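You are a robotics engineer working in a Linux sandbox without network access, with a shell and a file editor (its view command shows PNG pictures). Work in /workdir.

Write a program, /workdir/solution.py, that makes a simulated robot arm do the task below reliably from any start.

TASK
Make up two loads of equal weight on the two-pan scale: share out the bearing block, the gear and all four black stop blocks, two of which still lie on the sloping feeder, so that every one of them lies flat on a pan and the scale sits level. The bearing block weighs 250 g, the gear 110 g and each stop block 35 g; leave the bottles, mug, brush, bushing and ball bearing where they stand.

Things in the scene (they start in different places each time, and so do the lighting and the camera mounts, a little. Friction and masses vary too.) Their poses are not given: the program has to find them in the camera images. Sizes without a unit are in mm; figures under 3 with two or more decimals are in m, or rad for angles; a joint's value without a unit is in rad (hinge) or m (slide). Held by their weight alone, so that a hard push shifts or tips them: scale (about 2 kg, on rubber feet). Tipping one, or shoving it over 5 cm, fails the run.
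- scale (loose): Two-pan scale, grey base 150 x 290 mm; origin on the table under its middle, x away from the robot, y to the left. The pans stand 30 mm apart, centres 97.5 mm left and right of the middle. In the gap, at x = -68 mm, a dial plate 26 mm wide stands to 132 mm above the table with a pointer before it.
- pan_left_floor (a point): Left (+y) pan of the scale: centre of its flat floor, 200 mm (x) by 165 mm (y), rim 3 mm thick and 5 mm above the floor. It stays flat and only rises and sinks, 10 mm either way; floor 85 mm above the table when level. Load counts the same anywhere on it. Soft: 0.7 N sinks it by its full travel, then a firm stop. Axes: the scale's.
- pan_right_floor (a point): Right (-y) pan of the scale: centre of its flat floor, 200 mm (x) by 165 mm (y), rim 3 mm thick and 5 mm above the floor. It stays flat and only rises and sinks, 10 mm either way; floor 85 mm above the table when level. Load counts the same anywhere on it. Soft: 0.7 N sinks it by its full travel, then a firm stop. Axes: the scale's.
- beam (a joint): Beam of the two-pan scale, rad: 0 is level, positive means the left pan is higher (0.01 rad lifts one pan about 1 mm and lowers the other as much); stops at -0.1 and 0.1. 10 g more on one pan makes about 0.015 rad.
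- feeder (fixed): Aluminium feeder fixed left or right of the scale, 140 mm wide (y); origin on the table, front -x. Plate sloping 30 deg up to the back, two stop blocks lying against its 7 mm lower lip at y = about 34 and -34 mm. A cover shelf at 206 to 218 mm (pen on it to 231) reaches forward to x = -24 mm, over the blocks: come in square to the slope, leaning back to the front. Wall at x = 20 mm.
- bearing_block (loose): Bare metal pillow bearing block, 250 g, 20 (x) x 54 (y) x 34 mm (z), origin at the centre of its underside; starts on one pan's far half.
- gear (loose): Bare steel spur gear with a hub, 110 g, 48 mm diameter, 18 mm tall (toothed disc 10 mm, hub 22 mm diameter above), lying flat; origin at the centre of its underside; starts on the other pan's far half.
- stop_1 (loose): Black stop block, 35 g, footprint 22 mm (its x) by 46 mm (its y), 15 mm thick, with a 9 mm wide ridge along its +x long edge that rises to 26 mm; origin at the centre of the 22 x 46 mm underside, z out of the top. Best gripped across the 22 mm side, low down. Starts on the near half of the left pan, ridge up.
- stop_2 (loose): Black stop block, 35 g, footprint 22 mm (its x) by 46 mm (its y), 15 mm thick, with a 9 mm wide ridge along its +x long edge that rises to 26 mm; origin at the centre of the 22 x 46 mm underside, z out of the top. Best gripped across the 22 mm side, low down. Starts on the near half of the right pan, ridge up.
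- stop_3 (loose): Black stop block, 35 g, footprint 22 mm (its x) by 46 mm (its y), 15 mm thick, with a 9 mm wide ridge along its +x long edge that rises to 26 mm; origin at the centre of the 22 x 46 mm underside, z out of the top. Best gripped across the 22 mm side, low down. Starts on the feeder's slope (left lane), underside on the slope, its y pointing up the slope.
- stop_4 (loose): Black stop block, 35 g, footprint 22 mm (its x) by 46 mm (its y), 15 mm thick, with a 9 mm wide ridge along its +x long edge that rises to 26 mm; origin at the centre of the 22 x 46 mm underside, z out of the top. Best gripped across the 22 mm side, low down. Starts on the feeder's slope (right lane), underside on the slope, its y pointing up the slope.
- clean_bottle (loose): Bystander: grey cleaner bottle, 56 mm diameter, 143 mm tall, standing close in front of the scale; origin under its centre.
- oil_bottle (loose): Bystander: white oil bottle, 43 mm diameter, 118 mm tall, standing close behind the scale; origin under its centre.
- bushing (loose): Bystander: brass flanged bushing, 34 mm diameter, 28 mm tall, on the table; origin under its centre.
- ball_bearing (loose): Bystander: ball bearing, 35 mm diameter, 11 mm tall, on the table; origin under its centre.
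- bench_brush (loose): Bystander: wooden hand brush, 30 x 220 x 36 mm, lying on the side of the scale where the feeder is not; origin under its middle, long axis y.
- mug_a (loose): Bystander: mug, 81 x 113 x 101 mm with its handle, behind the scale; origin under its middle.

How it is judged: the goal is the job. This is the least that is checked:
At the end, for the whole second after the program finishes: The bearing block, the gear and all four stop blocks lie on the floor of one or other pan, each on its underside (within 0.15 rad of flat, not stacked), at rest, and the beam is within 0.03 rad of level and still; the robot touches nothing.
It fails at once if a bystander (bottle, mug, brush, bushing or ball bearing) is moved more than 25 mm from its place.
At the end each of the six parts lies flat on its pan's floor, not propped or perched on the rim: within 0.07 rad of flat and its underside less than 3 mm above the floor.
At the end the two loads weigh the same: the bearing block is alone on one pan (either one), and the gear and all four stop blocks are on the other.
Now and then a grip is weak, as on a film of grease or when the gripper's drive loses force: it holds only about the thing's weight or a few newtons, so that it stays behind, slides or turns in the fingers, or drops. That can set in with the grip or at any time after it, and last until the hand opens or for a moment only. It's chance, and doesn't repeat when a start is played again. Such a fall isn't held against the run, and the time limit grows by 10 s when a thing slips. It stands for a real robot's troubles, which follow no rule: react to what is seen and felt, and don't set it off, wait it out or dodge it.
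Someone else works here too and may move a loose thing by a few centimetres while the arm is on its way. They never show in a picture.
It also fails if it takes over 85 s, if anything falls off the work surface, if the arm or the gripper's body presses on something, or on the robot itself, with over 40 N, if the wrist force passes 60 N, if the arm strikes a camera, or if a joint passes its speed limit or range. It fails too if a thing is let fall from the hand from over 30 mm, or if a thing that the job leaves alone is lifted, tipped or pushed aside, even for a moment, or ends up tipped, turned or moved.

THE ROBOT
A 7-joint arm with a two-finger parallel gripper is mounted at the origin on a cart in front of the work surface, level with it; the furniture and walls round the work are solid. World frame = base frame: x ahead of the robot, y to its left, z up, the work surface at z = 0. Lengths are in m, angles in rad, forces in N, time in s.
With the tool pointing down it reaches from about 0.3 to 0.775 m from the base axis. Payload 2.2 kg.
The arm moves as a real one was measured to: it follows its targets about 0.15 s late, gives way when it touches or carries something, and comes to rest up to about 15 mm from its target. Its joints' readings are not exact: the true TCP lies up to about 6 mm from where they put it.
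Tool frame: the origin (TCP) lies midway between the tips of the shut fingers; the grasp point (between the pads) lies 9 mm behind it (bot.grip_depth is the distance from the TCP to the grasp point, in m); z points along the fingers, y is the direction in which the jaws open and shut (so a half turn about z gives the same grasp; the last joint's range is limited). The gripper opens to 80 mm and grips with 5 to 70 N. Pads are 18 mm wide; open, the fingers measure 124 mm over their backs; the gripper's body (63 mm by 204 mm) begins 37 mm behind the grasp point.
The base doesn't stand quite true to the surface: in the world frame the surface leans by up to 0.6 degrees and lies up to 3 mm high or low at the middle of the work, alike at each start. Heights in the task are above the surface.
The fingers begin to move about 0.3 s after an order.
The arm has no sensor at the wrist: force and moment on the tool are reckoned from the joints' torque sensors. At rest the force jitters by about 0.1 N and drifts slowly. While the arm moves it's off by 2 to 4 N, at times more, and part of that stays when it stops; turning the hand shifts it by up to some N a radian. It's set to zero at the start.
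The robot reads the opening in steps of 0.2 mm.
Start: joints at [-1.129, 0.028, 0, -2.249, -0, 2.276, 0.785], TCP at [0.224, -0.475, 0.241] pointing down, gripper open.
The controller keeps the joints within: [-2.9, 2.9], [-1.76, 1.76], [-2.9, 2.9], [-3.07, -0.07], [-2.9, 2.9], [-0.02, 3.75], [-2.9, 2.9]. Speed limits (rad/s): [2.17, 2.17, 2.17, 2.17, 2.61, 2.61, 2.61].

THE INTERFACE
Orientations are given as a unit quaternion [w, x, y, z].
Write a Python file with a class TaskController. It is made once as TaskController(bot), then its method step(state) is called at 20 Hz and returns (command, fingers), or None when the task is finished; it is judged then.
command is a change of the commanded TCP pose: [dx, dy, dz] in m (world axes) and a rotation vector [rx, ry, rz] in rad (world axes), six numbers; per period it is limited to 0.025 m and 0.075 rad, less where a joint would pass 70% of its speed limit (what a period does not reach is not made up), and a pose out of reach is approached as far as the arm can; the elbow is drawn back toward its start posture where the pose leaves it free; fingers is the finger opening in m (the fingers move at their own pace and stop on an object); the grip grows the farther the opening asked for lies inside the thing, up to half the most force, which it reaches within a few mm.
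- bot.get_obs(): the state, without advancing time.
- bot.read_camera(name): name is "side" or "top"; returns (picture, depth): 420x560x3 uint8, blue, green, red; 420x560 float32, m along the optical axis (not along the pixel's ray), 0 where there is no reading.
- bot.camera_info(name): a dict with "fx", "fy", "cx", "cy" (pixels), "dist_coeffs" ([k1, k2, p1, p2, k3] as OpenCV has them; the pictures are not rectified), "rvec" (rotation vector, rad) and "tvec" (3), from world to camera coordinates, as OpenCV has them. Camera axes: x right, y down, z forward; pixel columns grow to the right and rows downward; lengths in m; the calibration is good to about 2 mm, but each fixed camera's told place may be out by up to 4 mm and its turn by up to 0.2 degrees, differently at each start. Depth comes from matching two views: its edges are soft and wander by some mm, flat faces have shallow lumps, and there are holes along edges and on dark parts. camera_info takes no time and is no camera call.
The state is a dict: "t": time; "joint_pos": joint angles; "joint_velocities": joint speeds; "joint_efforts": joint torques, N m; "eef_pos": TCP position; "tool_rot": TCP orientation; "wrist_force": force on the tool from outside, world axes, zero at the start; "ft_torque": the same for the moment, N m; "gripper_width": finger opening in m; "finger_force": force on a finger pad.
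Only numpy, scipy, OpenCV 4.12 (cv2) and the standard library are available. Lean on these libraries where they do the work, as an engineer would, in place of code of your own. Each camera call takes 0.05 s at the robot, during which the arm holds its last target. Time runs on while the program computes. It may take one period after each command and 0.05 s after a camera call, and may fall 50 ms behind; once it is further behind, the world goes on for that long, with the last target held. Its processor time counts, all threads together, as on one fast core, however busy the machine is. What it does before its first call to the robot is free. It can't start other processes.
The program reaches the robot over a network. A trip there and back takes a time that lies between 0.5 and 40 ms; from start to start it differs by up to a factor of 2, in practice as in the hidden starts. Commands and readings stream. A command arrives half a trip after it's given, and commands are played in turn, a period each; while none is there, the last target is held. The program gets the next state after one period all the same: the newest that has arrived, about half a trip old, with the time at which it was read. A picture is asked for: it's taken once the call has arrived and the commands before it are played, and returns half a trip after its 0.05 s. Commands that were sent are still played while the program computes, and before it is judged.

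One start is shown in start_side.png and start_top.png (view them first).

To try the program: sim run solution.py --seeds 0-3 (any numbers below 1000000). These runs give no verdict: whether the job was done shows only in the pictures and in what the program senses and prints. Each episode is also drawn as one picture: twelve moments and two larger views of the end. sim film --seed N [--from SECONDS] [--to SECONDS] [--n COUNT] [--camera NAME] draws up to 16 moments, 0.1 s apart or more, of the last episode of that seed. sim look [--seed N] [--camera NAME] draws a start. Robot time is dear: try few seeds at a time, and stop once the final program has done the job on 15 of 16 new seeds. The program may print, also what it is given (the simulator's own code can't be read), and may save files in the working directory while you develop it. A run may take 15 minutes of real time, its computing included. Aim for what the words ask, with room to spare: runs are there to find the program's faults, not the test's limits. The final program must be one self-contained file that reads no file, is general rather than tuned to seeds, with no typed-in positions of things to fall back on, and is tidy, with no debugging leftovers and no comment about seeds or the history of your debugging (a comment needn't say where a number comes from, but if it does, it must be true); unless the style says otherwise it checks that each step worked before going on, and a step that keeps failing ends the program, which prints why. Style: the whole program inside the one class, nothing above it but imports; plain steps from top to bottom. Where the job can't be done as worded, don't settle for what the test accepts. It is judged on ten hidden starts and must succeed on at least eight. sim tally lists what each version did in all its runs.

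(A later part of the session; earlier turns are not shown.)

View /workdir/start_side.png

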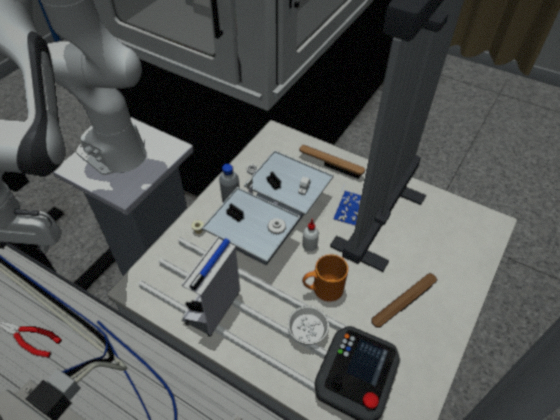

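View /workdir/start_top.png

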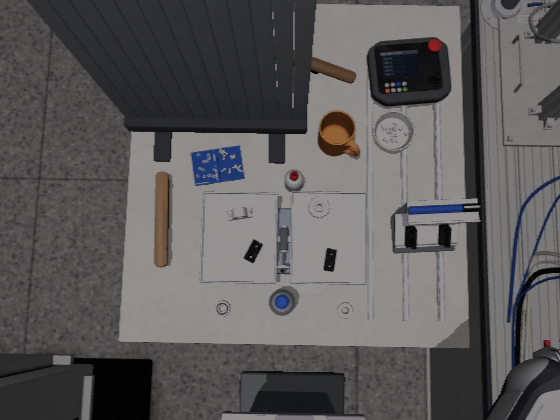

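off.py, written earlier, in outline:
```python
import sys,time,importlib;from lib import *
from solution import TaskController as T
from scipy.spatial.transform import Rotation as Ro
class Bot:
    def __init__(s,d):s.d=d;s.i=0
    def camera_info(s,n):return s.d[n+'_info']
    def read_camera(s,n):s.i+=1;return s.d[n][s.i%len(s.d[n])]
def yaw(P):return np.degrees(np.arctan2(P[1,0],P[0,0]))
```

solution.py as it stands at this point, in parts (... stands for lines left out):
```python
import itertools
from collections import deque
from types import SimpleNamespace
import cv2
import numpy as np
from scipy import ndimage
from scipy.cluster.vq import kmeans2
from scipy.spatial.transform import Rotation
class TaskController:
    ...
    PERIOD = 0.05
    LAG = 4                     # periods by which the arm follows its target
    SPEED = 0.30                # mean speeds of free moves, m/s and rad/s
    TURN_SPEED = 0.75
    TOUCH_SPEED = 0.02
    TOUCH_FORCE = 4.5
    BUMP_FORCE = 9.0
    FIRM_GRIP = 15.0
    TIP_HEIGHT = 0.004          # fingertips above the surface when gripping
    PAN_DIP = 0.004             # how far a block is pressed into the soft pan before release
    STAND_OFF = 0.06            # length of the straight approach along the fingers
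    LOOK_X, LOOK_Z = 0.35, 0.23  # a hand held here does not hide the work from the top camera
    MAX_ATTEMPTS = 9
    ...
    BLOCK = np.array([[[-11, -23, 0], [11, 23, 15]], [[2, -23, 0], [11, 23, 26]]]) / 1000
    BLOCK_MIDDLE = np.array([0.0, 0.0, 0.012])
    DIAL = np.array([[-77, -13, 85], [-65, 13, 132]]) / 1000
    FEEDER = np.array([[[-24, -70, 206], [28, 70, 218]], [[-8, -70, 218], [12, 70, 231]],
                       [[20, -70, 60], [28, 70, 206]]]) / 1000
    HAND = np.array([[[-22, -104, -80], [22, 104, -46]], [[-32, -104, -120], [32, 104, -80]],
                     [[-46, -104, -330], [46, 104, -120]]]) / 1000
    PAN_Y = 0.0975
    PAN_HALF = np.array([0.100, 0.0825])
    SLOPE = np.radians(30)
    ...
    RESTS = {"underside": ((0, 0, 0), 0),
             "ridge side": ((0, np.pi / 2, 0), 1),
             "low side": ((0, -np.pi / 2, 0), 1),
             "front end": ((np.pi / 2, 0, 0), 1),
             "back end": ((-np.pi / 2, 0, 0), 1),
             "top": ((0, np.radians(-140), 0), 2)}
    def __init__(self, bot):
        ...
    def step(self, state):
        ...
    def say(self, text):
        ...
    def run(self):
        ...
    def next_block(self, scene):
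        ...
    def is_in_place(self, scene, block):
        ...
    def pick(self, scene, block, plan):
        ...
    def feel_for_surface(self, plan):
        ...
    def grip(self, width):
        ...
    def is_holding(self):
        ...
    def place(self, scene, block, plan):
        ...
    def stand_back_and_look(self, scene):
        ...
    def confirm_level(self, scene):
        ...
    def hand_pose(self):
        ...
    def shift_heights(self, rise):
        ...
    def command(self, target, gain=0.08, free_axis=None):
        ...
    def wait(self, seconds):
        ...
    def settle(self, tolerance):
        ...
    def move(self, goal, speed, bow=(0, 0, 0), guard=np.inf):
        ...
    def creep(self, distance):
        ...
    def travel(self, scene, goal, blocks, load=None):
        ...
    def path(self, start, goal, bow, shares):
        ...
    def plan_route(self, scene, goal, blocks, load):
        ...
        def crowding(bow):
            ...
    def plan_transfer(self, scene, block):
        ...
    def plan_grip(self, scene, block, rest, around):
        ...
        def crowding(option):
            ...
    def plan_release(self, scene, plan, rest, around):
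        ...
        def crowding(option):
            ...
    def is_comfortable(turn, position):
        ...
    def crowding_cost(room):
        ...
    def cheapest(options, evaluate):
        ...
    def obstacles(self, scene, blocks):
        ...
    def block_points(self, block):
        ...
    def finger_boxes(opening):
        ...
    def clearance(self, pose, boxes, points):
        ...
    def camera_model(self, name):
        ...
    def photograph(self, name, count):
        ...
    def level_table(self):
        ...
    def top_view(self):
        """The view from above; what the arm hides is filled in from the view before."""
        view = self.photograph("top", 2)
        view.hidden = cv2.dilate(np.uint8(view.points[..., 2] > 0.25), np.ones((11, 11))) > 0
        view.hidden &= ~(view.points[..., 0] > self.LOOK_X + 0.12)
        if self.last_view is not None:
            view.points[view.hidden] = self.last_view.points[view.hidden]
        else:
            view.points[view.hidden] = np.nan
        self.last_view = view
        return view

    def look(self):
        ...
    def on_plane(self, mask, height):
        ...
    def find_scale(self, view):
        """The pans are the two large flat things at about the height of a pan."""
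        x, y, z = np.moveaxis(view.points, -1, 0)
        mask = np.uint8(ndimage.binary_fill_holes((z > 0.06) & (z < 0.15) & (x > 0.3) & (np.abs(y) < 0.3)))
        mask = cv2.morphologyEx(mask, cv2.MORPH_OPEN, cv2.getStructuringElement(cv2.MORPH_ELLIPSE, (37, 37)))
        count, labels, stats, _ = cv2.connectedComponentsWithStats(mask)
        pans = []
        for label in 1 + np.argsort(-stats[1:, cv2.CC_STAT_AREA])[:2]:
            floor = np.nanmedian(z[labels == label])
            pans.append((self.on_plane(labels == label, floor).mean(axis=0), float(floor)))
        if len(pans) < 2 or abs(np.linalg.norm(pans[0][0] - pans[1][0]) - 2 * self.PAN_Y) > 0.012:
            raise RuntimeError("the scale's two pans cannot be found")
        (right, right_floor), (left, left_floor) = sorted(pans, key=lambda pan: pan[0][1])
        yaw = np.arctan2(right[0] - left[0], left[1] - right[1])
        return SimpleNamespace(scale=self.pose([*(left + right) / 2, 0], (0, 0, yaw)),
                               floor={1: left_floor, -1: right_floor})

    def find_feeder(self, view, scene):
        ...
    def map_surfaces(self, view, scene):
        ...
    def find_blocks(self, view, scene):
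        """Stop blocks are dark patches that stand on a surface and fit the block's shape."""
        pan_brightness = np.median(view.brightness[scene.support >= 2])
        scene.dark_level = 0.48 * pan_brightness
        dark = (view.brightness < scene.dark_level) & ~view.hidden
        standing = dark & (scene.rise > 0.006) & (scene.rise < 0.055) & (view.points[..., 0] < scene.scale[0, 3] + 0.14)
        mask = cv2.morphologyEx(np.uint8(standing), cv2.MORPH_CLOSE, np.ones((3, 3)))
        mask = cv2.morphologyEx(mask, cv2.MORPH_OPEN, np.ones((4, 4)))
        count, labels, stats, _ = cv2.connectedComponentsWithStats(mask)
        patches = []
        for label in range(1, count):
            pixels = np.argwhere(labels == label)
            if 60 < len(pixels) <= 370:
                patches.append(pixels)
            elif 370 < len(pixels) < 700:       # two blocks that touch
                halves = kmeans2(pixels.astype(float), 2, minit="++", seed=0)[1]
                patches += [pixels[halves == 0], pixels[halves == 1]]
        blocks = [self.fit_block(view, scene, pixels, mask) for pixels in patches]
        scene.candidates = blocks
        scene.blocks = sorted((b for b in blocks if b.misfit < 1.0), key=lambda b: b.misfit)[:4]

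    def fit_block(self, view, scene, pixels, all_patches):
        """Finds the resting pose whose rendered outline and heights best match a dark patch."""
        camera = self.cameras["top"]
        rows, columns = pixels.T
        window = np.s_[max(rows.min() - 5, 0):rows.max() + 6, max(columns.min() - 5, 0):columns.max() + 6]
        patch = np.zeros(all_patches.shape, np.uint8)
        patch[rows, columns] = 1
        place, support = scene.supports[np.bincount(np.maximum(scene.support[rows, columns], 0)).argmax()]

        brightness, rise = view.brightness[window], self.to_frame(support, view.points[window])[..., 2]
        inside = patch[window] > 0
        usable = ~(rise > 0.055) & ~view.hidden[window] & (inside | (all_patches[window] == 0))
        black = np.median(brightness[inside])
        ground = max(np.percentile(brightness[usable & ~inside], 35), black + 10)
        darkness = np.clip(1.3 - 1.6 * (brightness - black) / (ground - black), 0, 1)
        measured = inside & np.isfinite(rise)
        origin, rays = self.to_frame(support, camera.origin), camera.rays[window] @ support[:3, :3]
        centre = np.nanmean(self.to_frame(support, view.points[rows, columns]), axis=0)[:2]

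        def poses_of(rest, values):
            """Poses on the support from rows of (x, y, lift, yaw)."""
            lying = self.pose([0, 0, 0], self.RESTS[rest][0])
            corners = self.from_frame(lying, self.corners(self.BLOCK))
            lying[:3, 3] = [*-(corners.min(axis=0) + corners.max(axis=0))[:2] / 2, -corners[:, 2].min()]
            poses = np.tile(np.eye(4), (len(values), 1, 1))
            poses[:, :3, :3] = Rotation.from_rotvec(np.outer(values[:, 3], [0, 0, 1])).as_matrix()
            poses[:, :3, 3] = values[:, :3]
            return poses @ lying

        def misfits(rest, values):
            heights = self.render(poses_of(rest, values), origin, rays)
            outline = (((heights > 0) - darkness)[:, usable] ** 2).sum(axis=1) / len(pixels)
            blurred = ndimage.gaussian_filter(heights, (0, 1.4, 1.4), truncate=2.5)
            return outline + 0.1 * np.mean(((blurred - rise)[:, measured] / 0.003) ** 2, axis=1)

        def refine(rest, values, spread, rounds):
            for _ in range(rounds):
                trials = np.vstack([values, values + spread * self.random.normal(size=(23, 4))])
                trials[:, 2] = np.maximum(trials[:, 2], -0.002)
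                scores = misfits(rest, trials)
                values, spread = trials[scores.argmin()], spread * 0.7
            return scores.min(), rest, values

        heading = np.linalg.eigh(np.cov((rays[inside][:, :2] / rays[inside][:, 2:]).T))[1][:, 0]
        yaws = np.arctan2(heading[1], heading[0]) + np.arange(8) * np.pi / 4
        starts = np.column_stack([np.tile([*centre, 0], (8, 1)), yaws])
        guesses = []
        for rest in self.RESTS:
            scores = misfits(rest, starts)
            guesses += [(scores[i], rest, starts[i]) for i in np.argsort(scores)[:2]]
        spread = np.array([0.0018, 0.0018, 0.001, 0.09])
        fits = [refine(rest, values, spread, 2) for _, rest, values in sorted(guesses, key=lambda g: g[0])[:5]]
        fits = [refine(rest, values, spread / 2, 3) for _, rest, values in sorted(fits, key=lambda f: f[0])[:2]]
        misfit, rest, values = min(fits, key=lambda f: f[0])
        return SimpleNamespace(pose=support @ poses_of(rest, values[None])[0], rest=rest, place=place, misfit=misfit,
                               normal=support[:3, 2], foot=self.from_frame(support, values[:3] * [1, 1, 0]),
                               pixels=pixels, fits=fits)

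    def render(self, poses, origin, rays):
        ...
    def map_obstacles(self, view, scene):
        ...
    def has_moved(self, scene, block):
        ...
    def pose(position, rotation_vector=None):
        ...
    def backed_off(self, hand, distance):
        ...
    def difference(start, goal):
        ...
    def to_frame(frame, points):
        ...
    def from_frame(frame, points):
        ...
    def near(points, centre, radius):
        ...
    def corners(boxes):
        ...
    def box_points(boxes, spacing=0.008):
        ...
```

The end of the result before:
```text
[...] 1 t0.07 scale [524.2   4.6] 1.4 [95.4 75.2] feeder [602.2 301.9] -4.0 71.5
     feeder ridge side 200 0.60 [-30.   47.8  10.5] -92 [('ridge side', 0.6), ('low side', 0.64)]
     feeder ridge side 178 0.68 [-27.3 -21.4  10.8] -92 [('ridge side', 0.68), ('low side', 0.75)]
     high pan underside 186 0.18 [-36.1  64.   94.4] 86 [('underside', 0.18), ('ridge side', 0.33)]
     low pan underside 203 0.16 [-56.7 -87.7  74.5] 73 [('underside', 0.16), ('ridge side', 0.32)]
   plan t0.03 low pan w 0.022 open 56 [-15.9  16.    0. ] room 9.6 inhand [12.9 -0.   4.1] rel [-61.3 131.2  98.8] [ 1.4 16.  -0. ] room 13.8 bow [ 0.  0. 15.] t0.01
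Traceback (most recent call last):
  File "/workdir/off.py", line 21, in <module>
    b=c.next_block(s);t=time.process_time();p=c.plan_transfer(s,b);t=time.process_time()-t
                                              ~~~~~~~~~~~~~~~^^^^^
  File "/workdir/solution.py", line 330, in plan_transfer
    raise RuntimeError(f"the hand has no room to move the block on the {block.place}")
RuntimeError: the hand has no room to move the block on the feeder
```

```bash
cd /workdir; cat > v5.py <<'E'
from off import *
np.set_printoptions(precision=0,suppress=True,linewidth=250)
rows=[]
for n in range(8):
    d=load(n);c=T(Bot(d));c.state=d['st'];c.level_table();s=c.look();v=s.views['top'];r=[];q=[]
    for b in s.candidates[:4]:
        y,x=b.pixels.mean(0).astype(int);w=np.s_[y-17:y+17,x-13:x+13]
        g=cv2.cvtColor(np.clip(v.brightness[w]*1.6,0,255).astype(np.uint8),cv2.COLOR_GRAY2BGR)
        h=cv2.applyColorMap(np.clip(np.nan_to_num(s.rise[w])/.035*255+30,0,255).astype(np.uint8),cv2.COLORMAP_TURBO)
        r+=[g,h]
        if n in(0,1,6):print(n,b.place,v.brightness[y,x-10:x+11],(s.rise[y-3:y+3,x-10:x+11].mean(0)*1e3),s.rise[y-17:y+17,x-1]*1e3,sep='\n')
    while len(r)<8:r.append(r[0]*0)
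    rows.append(cv2.resize(np.hstack(r),None,fx=4.5,fy=4.5,interpolation=0))
cv2.imwrite('pics/a.png',np.hstack([np.vstack(rows[:4]),np.vstack(rows[4:])]))
E
python3 v5.py
```

View /workdir/pics/a.png

```text
0
feeder
[76. 76. 76. 76. 60. 28.  7.  6.  8. 10. 12. 13. 10.  8.  3.  4. 56. 74. 76. 75. 76.]
[ 1.  0.  2.  3.  6.  9. 13. 16. 18. 21. 24. 24. 22. 17. 11.  6.  2.  1.  1.  2.  1.]
[132. 127. 119. 106.  nan  31.  22.  21.  21.  24.  24.  21.  24.  24.  20.  20.  21.  19.  21.  23.  21.  20.  19.  19.  20.  18.  19.  12.   6.   0. -11. -18. -23. -28.]
0
feeder
[ 76.  76.  76.  76.  53.  13.  15.  14.   9.   7.   8.   5.   8.   5.  10.  77. 116. 128. 127. 127. 127.]
[ 1.  0.  2.  3.  7. 10. 12. 16. 17. 20. 23. 22. 21. 13.  6.  1. -0. -0. -1. -1. -1.]
[129. 132. 130. 122. 109.  nan  50.  26.  18.  20.  23.  25.  20.  23.  22.  21.  19.  19.  20.  21.  23.  18.  20.  19.  15.  14.  14.   8.   5.  -1.  -2. -12. -15. -20.]
0
low pan
[128. 127. 126. 100.  71.  48.  19.  22.  18.  22.  20.  17.  19.  16.  21.  21. 101. 128. 127. 127. 129.]
[ 1.  1.  1.  5.  8. 14. 23. 23. 22. 19. 17. 15. 14. 12.  8.  5.  2. -0.  0.  1.  2.]
[-1. -4. -3. -0. -0.  3.  6.  8. 13. 11. 10. 14. 13. 18. 17. 17. 18. 20. 21. 22. 22. 21. 21. 21. 20. 19. 16. 10.  2. -0. -3.  3.  2.  1.]
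0
high pan
[126. 124. 100.  70.  48.  14.  16.  16.  12.  16.  14.  20.  26.  26.  20.  77. 116. 126. 126. 125. 124.]
[-1.  2.  3.  7. 14. 20. 22. 22. 21. 19. 17. 14. 14. 15. 13. 10.  5.  3.  1. -0. -2.]
[ 2. -1.  3.  2.  7. 11. 16. 17. 13. 13. 17. 17. 19. 21. 18. 19. 21. 22. 19. 17. 18. 19. 18. 15. 17. 16. 11. 10.  6.  1. -4. -3. -4.  1.]
1
feeder
[132. 132. 132. 132.  99.  32.  14.  14.  16.  18.  22.  24.  15.   6.   8.  25. 104. 130. 130. 130. 129.]
[ 2.  3.  6. 11. 13. 15. 18. 19. 23. 23. 23. 21. 16. 12.  6.  2.  2.  0.  0. -1. -0.]
[131. 131. 128. 119.  nan  nan  32.  20.  18.  22.  23.  27.  24.  25.  24.  25.  22.  23.  21.  25.  26.  21.  26.  25.  26.  25.  14.  17.   3.  -3.  -7. -13. -24. -25.]
1
feeder
[129. 129. 130. 129. 116.  74.  20.  18.  16.  16.  16.  13.  12.  11.   8.  14. 101. 128. 128. 128. 128.]
[-2.  0. -0.  3.  6.  9. 13. 17. 21. 24. 23. 24. 20. 17.  8.  4.  1. -1. -0. -0. -1.]
[125. 126. 131. 130. 127.  nan  nan  nan  19.  21.  18.  16.  20.  21.  23.  25.  21.  24.  25.  24.  23.  18.  21.  20.  15.  16.  13.   2.  -5. -11. -14. -21. -25. -27.]
1
high pan
[146. 144. 144. 130.  81.  13.  14.  14.   9.  14.  16.  18.  18.  20.  20. 117. 145. 146. 146. 145. 147.]
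[-2.  0.  4.  8. 16. 22. 20. 19. 16. 14. 12. 13. 12.  9.  6.  2. -0. -0. -1.  0. -1.]
[-1.  1.  1. -2.  1.  7.  8. 13. 17. 17. 11. 16. 11. 14. 14. 11. 14. 12. 13. 19. 15. 13. 13. 11. 13. nan nan 15.  8.  2. -1. -0.  1.  2.]
1
low pan
[144. 145. 146. 132.  84.  20.  21.  20.  18.  20.  18.  19.  22.  19.  38. 118. 145. 145. 146. 148. 146.]
[-1. -0. -1.  2.  4. 11. 15. 19. 22. 21. 19. 17. 14. 13. 12.  8.  2.  2.  1.  0.  2.]
[ 0.  1.  3.  5.  5.  6. 16. 19. 19. 22. 26. 24. 24. 21. 24. 22. 22. 22. 18. 17. 18. 15. 16.  9. 16. 10. 12. 11.  8.  3.  3.  1. -2.  2.]
Traceback (most recent call last):
  File "/workdir/v5.py", line 5, in <module>
    d=load(n);c=T(Bot(d));c.state=d['st'];c.level_table();s=c.look();v=s.views['top'];r=[];q=[]
                                                            ~~~~~~^^
  File "/workdir/solution.py", line 517, in look
    scene = self.find_scale(view)
  File "/workdir/solution.py", line 542, in find_scale
    raise RuntimeError("the scale's two pans cannot be found")
RuntimeError: the scale's two pans cannot be found
```

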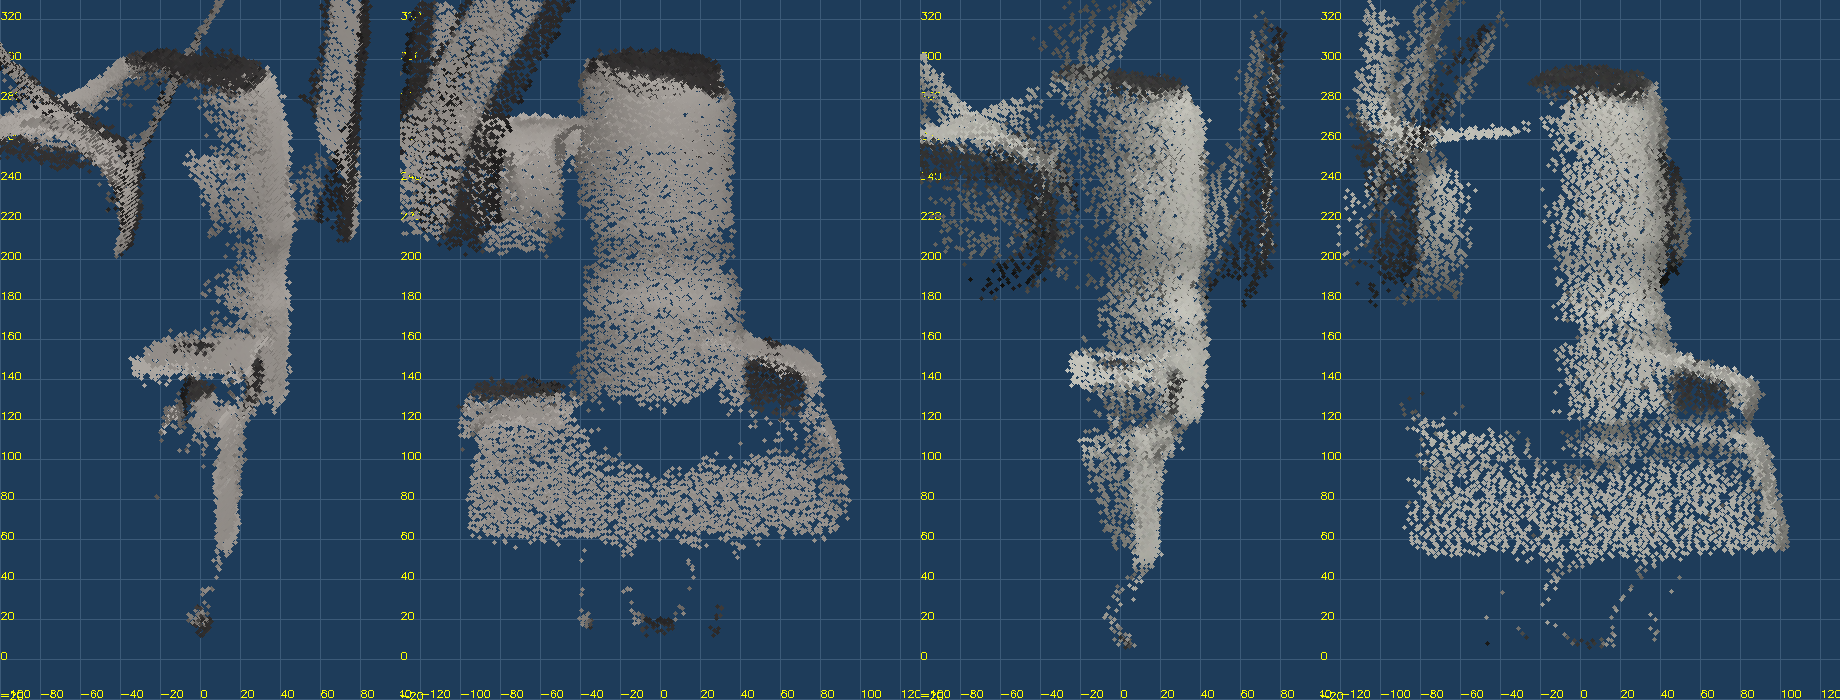

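```bash
cd /workdir; python3 - <<'E'
s=open('solution.py').read()
s=s.replace('''        mask = np.uint8(ndimage.binary_fill_holes((z > 0.06) & (z < 0.15) & (x > 0.3) & (np.abs(y) < 0.3)))
''','''        mask = np.uint8((z > 0.06) & (z < 0.15) & (x > 0.3) & (np.abs(y) < 0.3))
        mask[np.isnan(z) & (cv2.morphologyEx(mask, cv2.MORPH_CLOSE, np.ones((13, 13))) > 0)] = 1
''')
s=s.replace('view = self.photograph("top", 2)','view = self.photograph("top", 4)')
open('solution.py','w').write(s)
E
python3 v5.py | tail -16
```

View /workdir/pics/a.png

```text
[ 96.  60.  27.  13.   2.   3.   5.   9.  12.  12.  14.  11.  12.  11.  12.  14.  13.  15.  15.  15.  13.  14.  14.  14.  16.  11.  10.  -1.  -6. -14. -14. -20. -22. -23.]
6
feeder
[96. 96. 92. 68. 37. 35. 35. 35. 35. 34. 35. 34. 33. 34. 34. 33. 76. 96. 95. 95. 96.]
[ 1.  1.  2.  4.  5.  8. 12. 15. 15. 15. 16. 17. 19. 21. 20. 18. 11.  5. -1. -5. -9.]
[119. 101.  nan  29.  10.   8.   4.   6.  10.  13.  12.  11.  13.  11.  14.  14.  13.  13.  16.  18.  16.  13.  12.  15.  12.  11.   7.   1.  -6. -10. -13. -15. -17. -17.]
6
low pan
[138. 138. 138. 138. 107.  52.  43.  43.  42.  42.  44.  46.  48.  47.  44. 112. 138. 137. 138. 138. 138.]
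[ 2.  2.  7. 11. 18. 22. 23. 23. 21. 16. 16. 16. 14. 12.  9.  5.  2.  1.  1.  0. -0.]
[-1.  0.  1.  2.  1.  6.  9. 14. 15. 12. 16. 14. 15. 13. 16. 17. 17. 18. 17. 15. 14. 17. 18. 15. 18. 15. 12.  5.  2. -0. -2. -3. -2.  1.]
6
high pan
[138. 138. 138. 137. 106.  51.  46.  46.  48.  47.  46.  46.  46.  46.  45. 112. 138. 138. 138. 138. 138.]
[ 3.  2.  3.  7. 14. 18. 22. 21. 19. 17. 13. 13. 11. 10.  6.  4.  0. -1. -2. -1. -1.]
[ 1.  0.  2.  3.  3.  9. 14. 17. 19. 16. 21. 17. 15. 19. 18. 17. 18. 17. 14. 15. 16. 16. 14. 14. 13. 14. 11.  5.  3.  0.  2. -1. -1. -2.]
```

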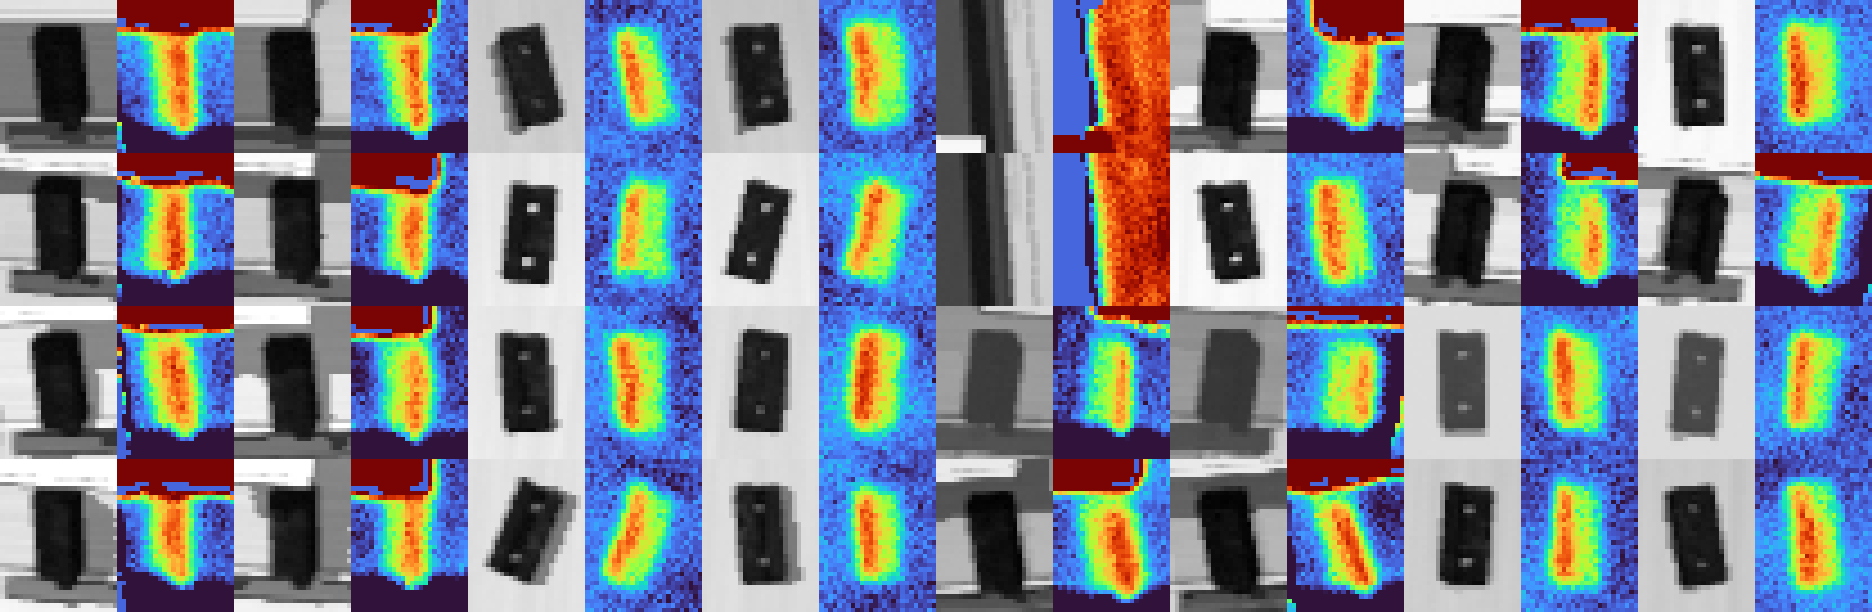

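```bash
cd /workdir; python3 - <<'E'
s=open('solution.py').read()
a=s.index('        usable = ~(rise > 0.055)');b=s.index('        origin, rays = self.to_frame(support, camera.origin)')
s=s[:a]+'''        covered = cv2.dilate(np.uint8(rise > 0.06), np.ones((3, 3))) > 0
        usable = ~covered & ~view.hidden[window] & (inside | (all_patches[window] == 0))
        surround = usable & (cv2.dilate(patch[window], np.ones((5, 5))) == 0)
        black = np.median(brightness[inside])
        contrast = np.clip(np.percentile(brightness[surround], 12) - black, 12, 0.75 * (scene.pan_brightness - black))
        darkness = np.clip(1.5 - 2 * (brightness - black) / contrast, 0, 1)

        # The depth picture wanders against the colour one, so heights are compared at several shifts.
        measured = inside & ~covered
        filled = np.where(np.isfinite(rise) & ~covered, rise, np.nan)
        shifted = np.array([np.roll(filled, shift, (0, 1))[measured] for shift in itertools.product(range(-2, 3), repeat=2)])
        weights = np.isfinite(shifted) / np.isfinite(shifted).sum(axis=1, keepdims=True).clip(1)
        shifted = np.nan_to_num(shifted)
'''+s[b:]
s=s.replace('''            return outline + 0.1 * np.mean(((blurred - rise)[:, measured] / 0.003) ** 2, axis=1)
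''','''            relief = ((blurred[:, None, measured] - shifted) ** 2 * weights).sum(axis=2).min(axis=1)
            return outline + 0.1 * relief / 0.003 ** 2
''')
s=s.replace('''        pan_brightness = np.median(view.brightness[scene.support >= 2])
        scene.dark_level = 0.48 * pan_brightness''','''        scene.pan_brightness = np.median(view.brightness[scene.support >= 2])
        scene.dark_level = 0.45 * scene.pan_brightness''')
s=s.replace('''        standing = dark & (scene.rise > 0.006) & (scene.rise < 0.055) & (view.points[..., 0] < scene.scale[0, 3] + 0.14)
''','''        standing = dark & (scene.rise > 0.004) & (scene.rise < 0.055)
        standing &= (view.points[..., 0] < scene.scale[0, 3] + 0.14) & (np.abs(view.points[..., 1]) < 0.40)
''')
s=s.replace("sorted(fits, key=lambda f: f[0])[:2]]","sorted(fits, key=lambda f: f[0])[:3]]")
open('solution.py','w').write(s)
E
export OMP_NUM_THREADS=1 OPENBLAS_NUM_THREADS=1; python3 off.py
```

```text
0 t0.12 scale [545.5  33.9] 6.1 [94.1 74.5] feeder [588.3 303.5] -1.3 70.7
     feeder underside 253 0.18 [-29.   39.5  -1.6] -92 [('underside', 0.18), ('ridge side', 0.28), ('top', 0.49)]
     feeder underside 239 0.24 [-30.  -27.7  -1.1] -92 [('underside', 0.24), ('ridge side', 0.39), ('ridge side', 0.61)]
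     low pan underside 217 0.10 [-56.9 -88.8  73.1] 96 [('underside', 0.1), ('ridge side', 0.2), ('low side', 0.39)]
     high pan underside 241 0.09 [-52.1  72.9  92.1] 88 [('underside', 0.09), ('ridge side', 0.27), ('low side', 0.31)]
   plan t0.04 low pan w 0.022 open 56 [15.1 15.8 10.4] room 12.8 inhand [ 3.3  2.1 14.1] rel [-59.2 142.  104.7] [ 9.  15.8 10.4] room 13.7 bow [ 0.  0. 30.] t0.02
   plan t0.02 feeder w 0.022 open 48 [ -3.  -30.    0.9] room 10.3 inhand [-0.   0.   5.6] rel [20.  63.7 95.7] [6.1 0.  0. ] room 12.4 bow [-50.   0.  15.] t0.04
   plan t0.14 feeder w 0.022 open 56 [ -4.8 -22.1  -8.3] room 8.0 inhand [ 1.6 -2.1 12.7] rel [  0.2 142.4 103. ] [-85.3   7.9 -10.1] room 9.7 bow [-25.   0.  80.] t0.05
1 t0.11 scale [524.3   4.7] 1.4 [95.2 75.2] feeder [601.3 302.6] -4.1 71.0
     feeder underside 216 0.21 [-25.9  37.6  -0.6] -92 [('underside', 0.21), ('low side', 0.42), ('top', 0.55)]
     feeder underside 187 0.27 [-29.3 -29.7  -1.6] -92 [('underside', 0.27), ('ridge side', 0.39), ('low side', 0.56)]
     high pan underside 213 0.17 [-35.8  63.   93.5] 85 [('underside', 0.17), ('ridge side', 0.34), ('underside', 0.47)]
     low pan underside 204 0.13 [-56.6 -87.3  73.2] 73 [('underside', 0.13), ('ridge side', 0.34), ('underside', 0.36)]
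   plan t0.03 low pan w 0.022 open 56 [-15.3  16.    0. ] room 9.6 inhand [12.9  0.   5.4] rel [-70.9 131.3 100. ] [ 1.4 16.   0. ] room 14.0 bow [ 0.  0. 30.] t0.01
   plan t0.06 feeder w 0.022 open 48 [ -6.8 -30.    1.4] room 10.7 inhand [0.  0.  4.6] rel [ 60.  142.5  95.8] [61.4  0.   0. ] room 8.6 bow [-25.   0.   0.] t0.01
   plan t0.12 feeder w 0.022 open 56 [ -6.5 -30.   -8.8] room 9.3 inhand [-10.   -2.1  11.9] rel [-10.   98.7 103.3] [-88.6   0.  -10. ] room 10.2 bow [-50.   0.  50.] t0.02
2 t0.12 scale [556.3   7.4] -6.5 [75.4 94.3] feeder [592.4 312.6] 1.6 70.9
     feeder underside 241 0.26 [-30.2  41.5  -0.4] -90 [('underside', 0.26), ('low side', 0.48), ('ridge side', 0.53)]
     feeder underside 232 0.24 [-27.2 -27.5  -1.8] -96 [('underside', 0.24), ('ridge side', 0.31), ('ridge side', 0.53)]
     low pan underside 227 0.07 [-27.9 110.1  75.1] 103 [('underside', 0.07), ('ridge side', 0.23), ('low side', 0.3)]
     high pan underside 234 0.07 [ -46.9 -123.5   94.8] 92 [('underside', 0.07), ('ridge side', 0.21), ('low side', 0.31)]
   plan t0.01 low pan w 0.022 open 56 [6.7 0.  0. ] room 13.7 inhand [-0.   0.   4.3] rel [  20.  -131.2   94.6] [-6.5  0.   0. ] room 12.7 bow [0. 0. 0.] t0.00
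   plan t0.01 feeder w 0.022 open 48 [  1.8 -22.   -0.1] room 11.9 inhand [1.7 0.  5.6] rel [-10.9 -63.8  96.2] [-6.5  8.   0. ] room 12.5 bow [-25.   0.  15.] t0.02
   plan t0.06 feeder w 0.022 open 56 [ -5.3 -29.8  -1.6] room 12.4 inhand [-5. -1.  9.] rel [ 42.7 -48.3  99.4] [53.5  0.  -5. ] room 2.0 bow [0. 0. 0.] t0.00
3 t0.11 scale [536.8   9.8] -5.3 [75.8 94.1] feeder [573.2 311.9] -5.0 70.8
     feeder underside 199 0.27 [-25.1  37.8   0.5] -93 [('underside', 0.27), ('low side', 0.51), ('ridge side', 0.59)]
     feeder underside 219 0.27 [-27.8 -28.2   0.5] -91 [('underside', 0.27), ('ridge side', 0.33), ('ridge side', 0.52)]
     low pan underside 201 0.11 [-37.7  69.2  74. ] 73 [('underside', 0.11), ('ridge side', 0.22), ('low side', 0.32)]
     high pan underside 215 0.11 [-32.5 -86.3  92.6] 97 [('underside', 0.11), ('ridge side', 0.19), ('low side', 0.38)]
   plan t0.05 low pan w 0.046 open 72 [67.9  0.   0. ] room 11.7 inhand [ 1.  -0.   5.8] rel [ -20.5 -130.4   95.9] [-65.3   0.    0. ] room 13.1 bow [ 0.  0. 15.] t0.00
   plan t0.06 feeder w 0.022 open 48 [ -8.6 -30.   -3.2] room 11.8 inhand [-0.  -1.   6.7] rel [-60.2 -52.9  96.9] [-35.3  -0.   -5. ] room 1.9 bow [-25.   0.  30.] t0.01
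   plan t0.05 feeder w 0.022 open 56 [ -6.5 -30.   -4.3] room 14.4 inhand [-0.  -1.   6.7] rel [  29.5 -142.5   96.9] [-95.3   0.   -5. ] room 1.5 bow [-50.   0.  50.] t0.02
4 t0.11 scale [536.8  28. ] -4.3 [95.  74.6] feeder [ 551.7 -283.8] -3.3 70.5
     feeder underside 231 0.31 [-22.3  30.   -1.6] -86 [('underside', 0.31), ('ridge side', 0.43), ('underside', 0.47)]
     feeder underside 264 0.19 [-31.1 -35.9  -1.2] -88 [('underside', 0.19), ('ridge side', 0.33), ('top', 0.4)]
     high pan underside 235 0.09 [-39.8  93.9  95.4] 94 [('underside', 0.09), ('ridge side', 0.28), ('low side', 0.26)]
     low pan underside 206 0.13 [-30.2 -92.9  72.6] 69 [('underside', 0.13), ('ridge side', 0.34), ('underside', 0.39)]
   plan t0.01 low pan w 0.022 open 56 [-25.5   0.    0. ] room 17.0 inhand [-0. -0.  6.] rel [20.  63.7 97. ] [-4.3  0.   0. ] room 13.4 bow [0. 0. 0.] t0.00
   plan t0.07 feeder w 0.022 open 40 [ -0.9 -30.   -1.2] room 9.0 inhand [ 0.  -0.   5.2] rel [-60.  142.5  96.3] [85.7  0.   0. ] room 11.5 bow [-25.   0.  15.] t0.01
   plan t0.06 feeder w 0.022 open 56 [  1.4 -29.9   2.7] room 15.8 inhand [0.  1.  8.8] rel [ 30.1 142.7  99.9] [-34.3   0.    5. ] room 4.2 bow [ 0.  0. 15.] t0.00
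5 t0.11 scale [561.6  24.6] -3.0 [93.8 74. ] feeder [ 554.  -288.5] -6.2 71.2
     high pan underside 217 0.15 [-30.8 122.   92.9] 104 [('underside', 0.15), ('ridge side', 0.34), ('low side', 0.36)]
     feeder underside 237 0.25 [-30.4  34.4  -1.2] -86 [('underside', 0.25), ('ridge side', 0.3), ('ridge side', 0.4)]
     feeder underside 284 0.16 [-28.8 -36.   -2. ] -88 [('underside', 0.16), ('ridge side', 0.25), ('ridge side', 0.3)]
     low pan underside 197 0.11 [-57.  -96.9  72.6] 74 [('underside', 0.11), ('ridge side', 0.31), ('low side', 0.38)]
   plan t0.01 low pan w 0.022 open 56 [-19.3   8.    0. ] room 14.6 inhand [1.7 0.  6.6] rel [-40.7  63.8  96.5] [-3.  8.  0.] room 12.2 bow [ 0.  0. 15.] t0.01
   plan t0.05 feeder w 0.022 open 48 [ -4.3 -30.   -1. ] room 13.0 inhand [ 0. -0.  6.] rel [60.  52.5 95.8] [-33.   0.   0.] room 3.5 bow [-25.   0.   0.] t0.01
   plan t0.06 feeder w 0.022 open 56 [ -1.1 -29.9   2.4] room 12.8 inhand [0.  1.  8.3] rel [ 0.3 86.3 98.2] [-93.   0.   5.] room 2.5 bow [0. 0. 0.] t0.00
6 t0.11 scale [550.3   8.5] -2.4 [75.3 94.7] feeder [ 619.9 -285.8] -3.6 72.0
     feeder underside 210 0.23 [-31.9  30.3  -2. ] -86 [('underside', 0.23), ('ridge side', 0.29), ('ridge side', 0.47)]
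     feeder underside 253 0.24 [-29.9 -41.9  -1.5] -82 [('underside', 0.24), ('ridge side', 0.33), ('ridge side', 0.4)]
     low pan underside 205 0.08 [-35.3  71.5  75.5] 94 [('underside', 0.08), ('ridge side', 0.31), ('low side', 0.36)]
     high pan underside 195 0.09 [ -49.1 -104.1   93.2] 87 [('underside', 0.09), ('ridge side', 0.3), ('low side', 0.4)]
   plan t0.01 low pan w 0.022 open 56 [1.9 8.  0. ] room 13.0 inhand [ 1.7 -0.   5.1] rel [ -0.9 -63.8  95.9] [-2.4  8.  -0. ] room 12.8 bow [0. 0. 0.] t0.00
   plan t0.02 feeder w 0.022 open 48 [  5.5 -29.7  -4.6] room 13.0 inhand [ 0.  -0.   5.5] rel [  20.  -131.3   96.1] [-32.4   0.    0. ] room 12.9 bow [0. 0. 0.] t0.00
   plan t0.13 feeder w 0.022 open 56 [  1.1 -29.9   7.7] room 6.9 inhand [-10.    2.1  12.2] rel [ -50.  -142.6  103.1] [-2.4  0.  10. ] room 5.6 bow [0. 0. 0.] t0.00
7 t0.12 scale [555.   27.3] -3.4 [74.8 94.1] feeder [606.4 308.1] 3.8 68.7
     feeder ridge side 348 0.53 [-25.2 -18.   10.7] -83 [('ridge side', 0.53), ('low side', 0.58), ('underside', 0.6)]
     feeder underside 258 0.37 [-26.8  40.3  -2. ] -84 [('underside', 0.37), ('ridge side', 0.48), ('top', 0.68)]
     low pan underside 203 0.14 [-31.7 106.2  73.2] 94 [('underside', 0.14), ('ridge side', 0.35), ('low side', 0.4)]
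     high pan underside 236 0.10 [ -52.3 -131.3   93.2] 101 [('underside', 0.1), ('ridge side', 0.22), ('underside', 0.33)]
   plan t0.01 low pan w 0.022 open 48 [ 0.5 -8.   0. ] room 12.2 inhand [-6.6  0.   6.1] rel [-24.3 -63.7  97. ] [-3.4 -8.   0. ] room 14.6 bow [ 0.  0. 15.] t0.01
   plan t0.01 feeder w 0.022 open 48 [ 10.6 -29.8  -3.4] room 11.5 inhand [-0. -0.  6.] rel [ 40.  -63.8  96.1] [-3.4  0.   0. ] room 11.8 bow [-25.   0.   0.] t0.01
/workdir/solution.py:384: RuntimeWarning: invalid value encountered in arccos
  excess = np.arccos(-hand[2, 2]) - np.radians(42)
Traceback (most recent call last):
  File "/workdir/off.py", line 21, in <module>
    b=c.next_block(s);t=time.process_time();p=c.plan_transfer(s,b);t=time.process_time()-t
                                              ~~~~~~~~~~~~~~~^^^^^
  File "/workdir/solution.py", line 330, in plan_transfer
    raise RuntimeError(f"the hand has no room to move the block on the {block.place}")
RuntimeError: the hand has no room to move the block on the feeder
```

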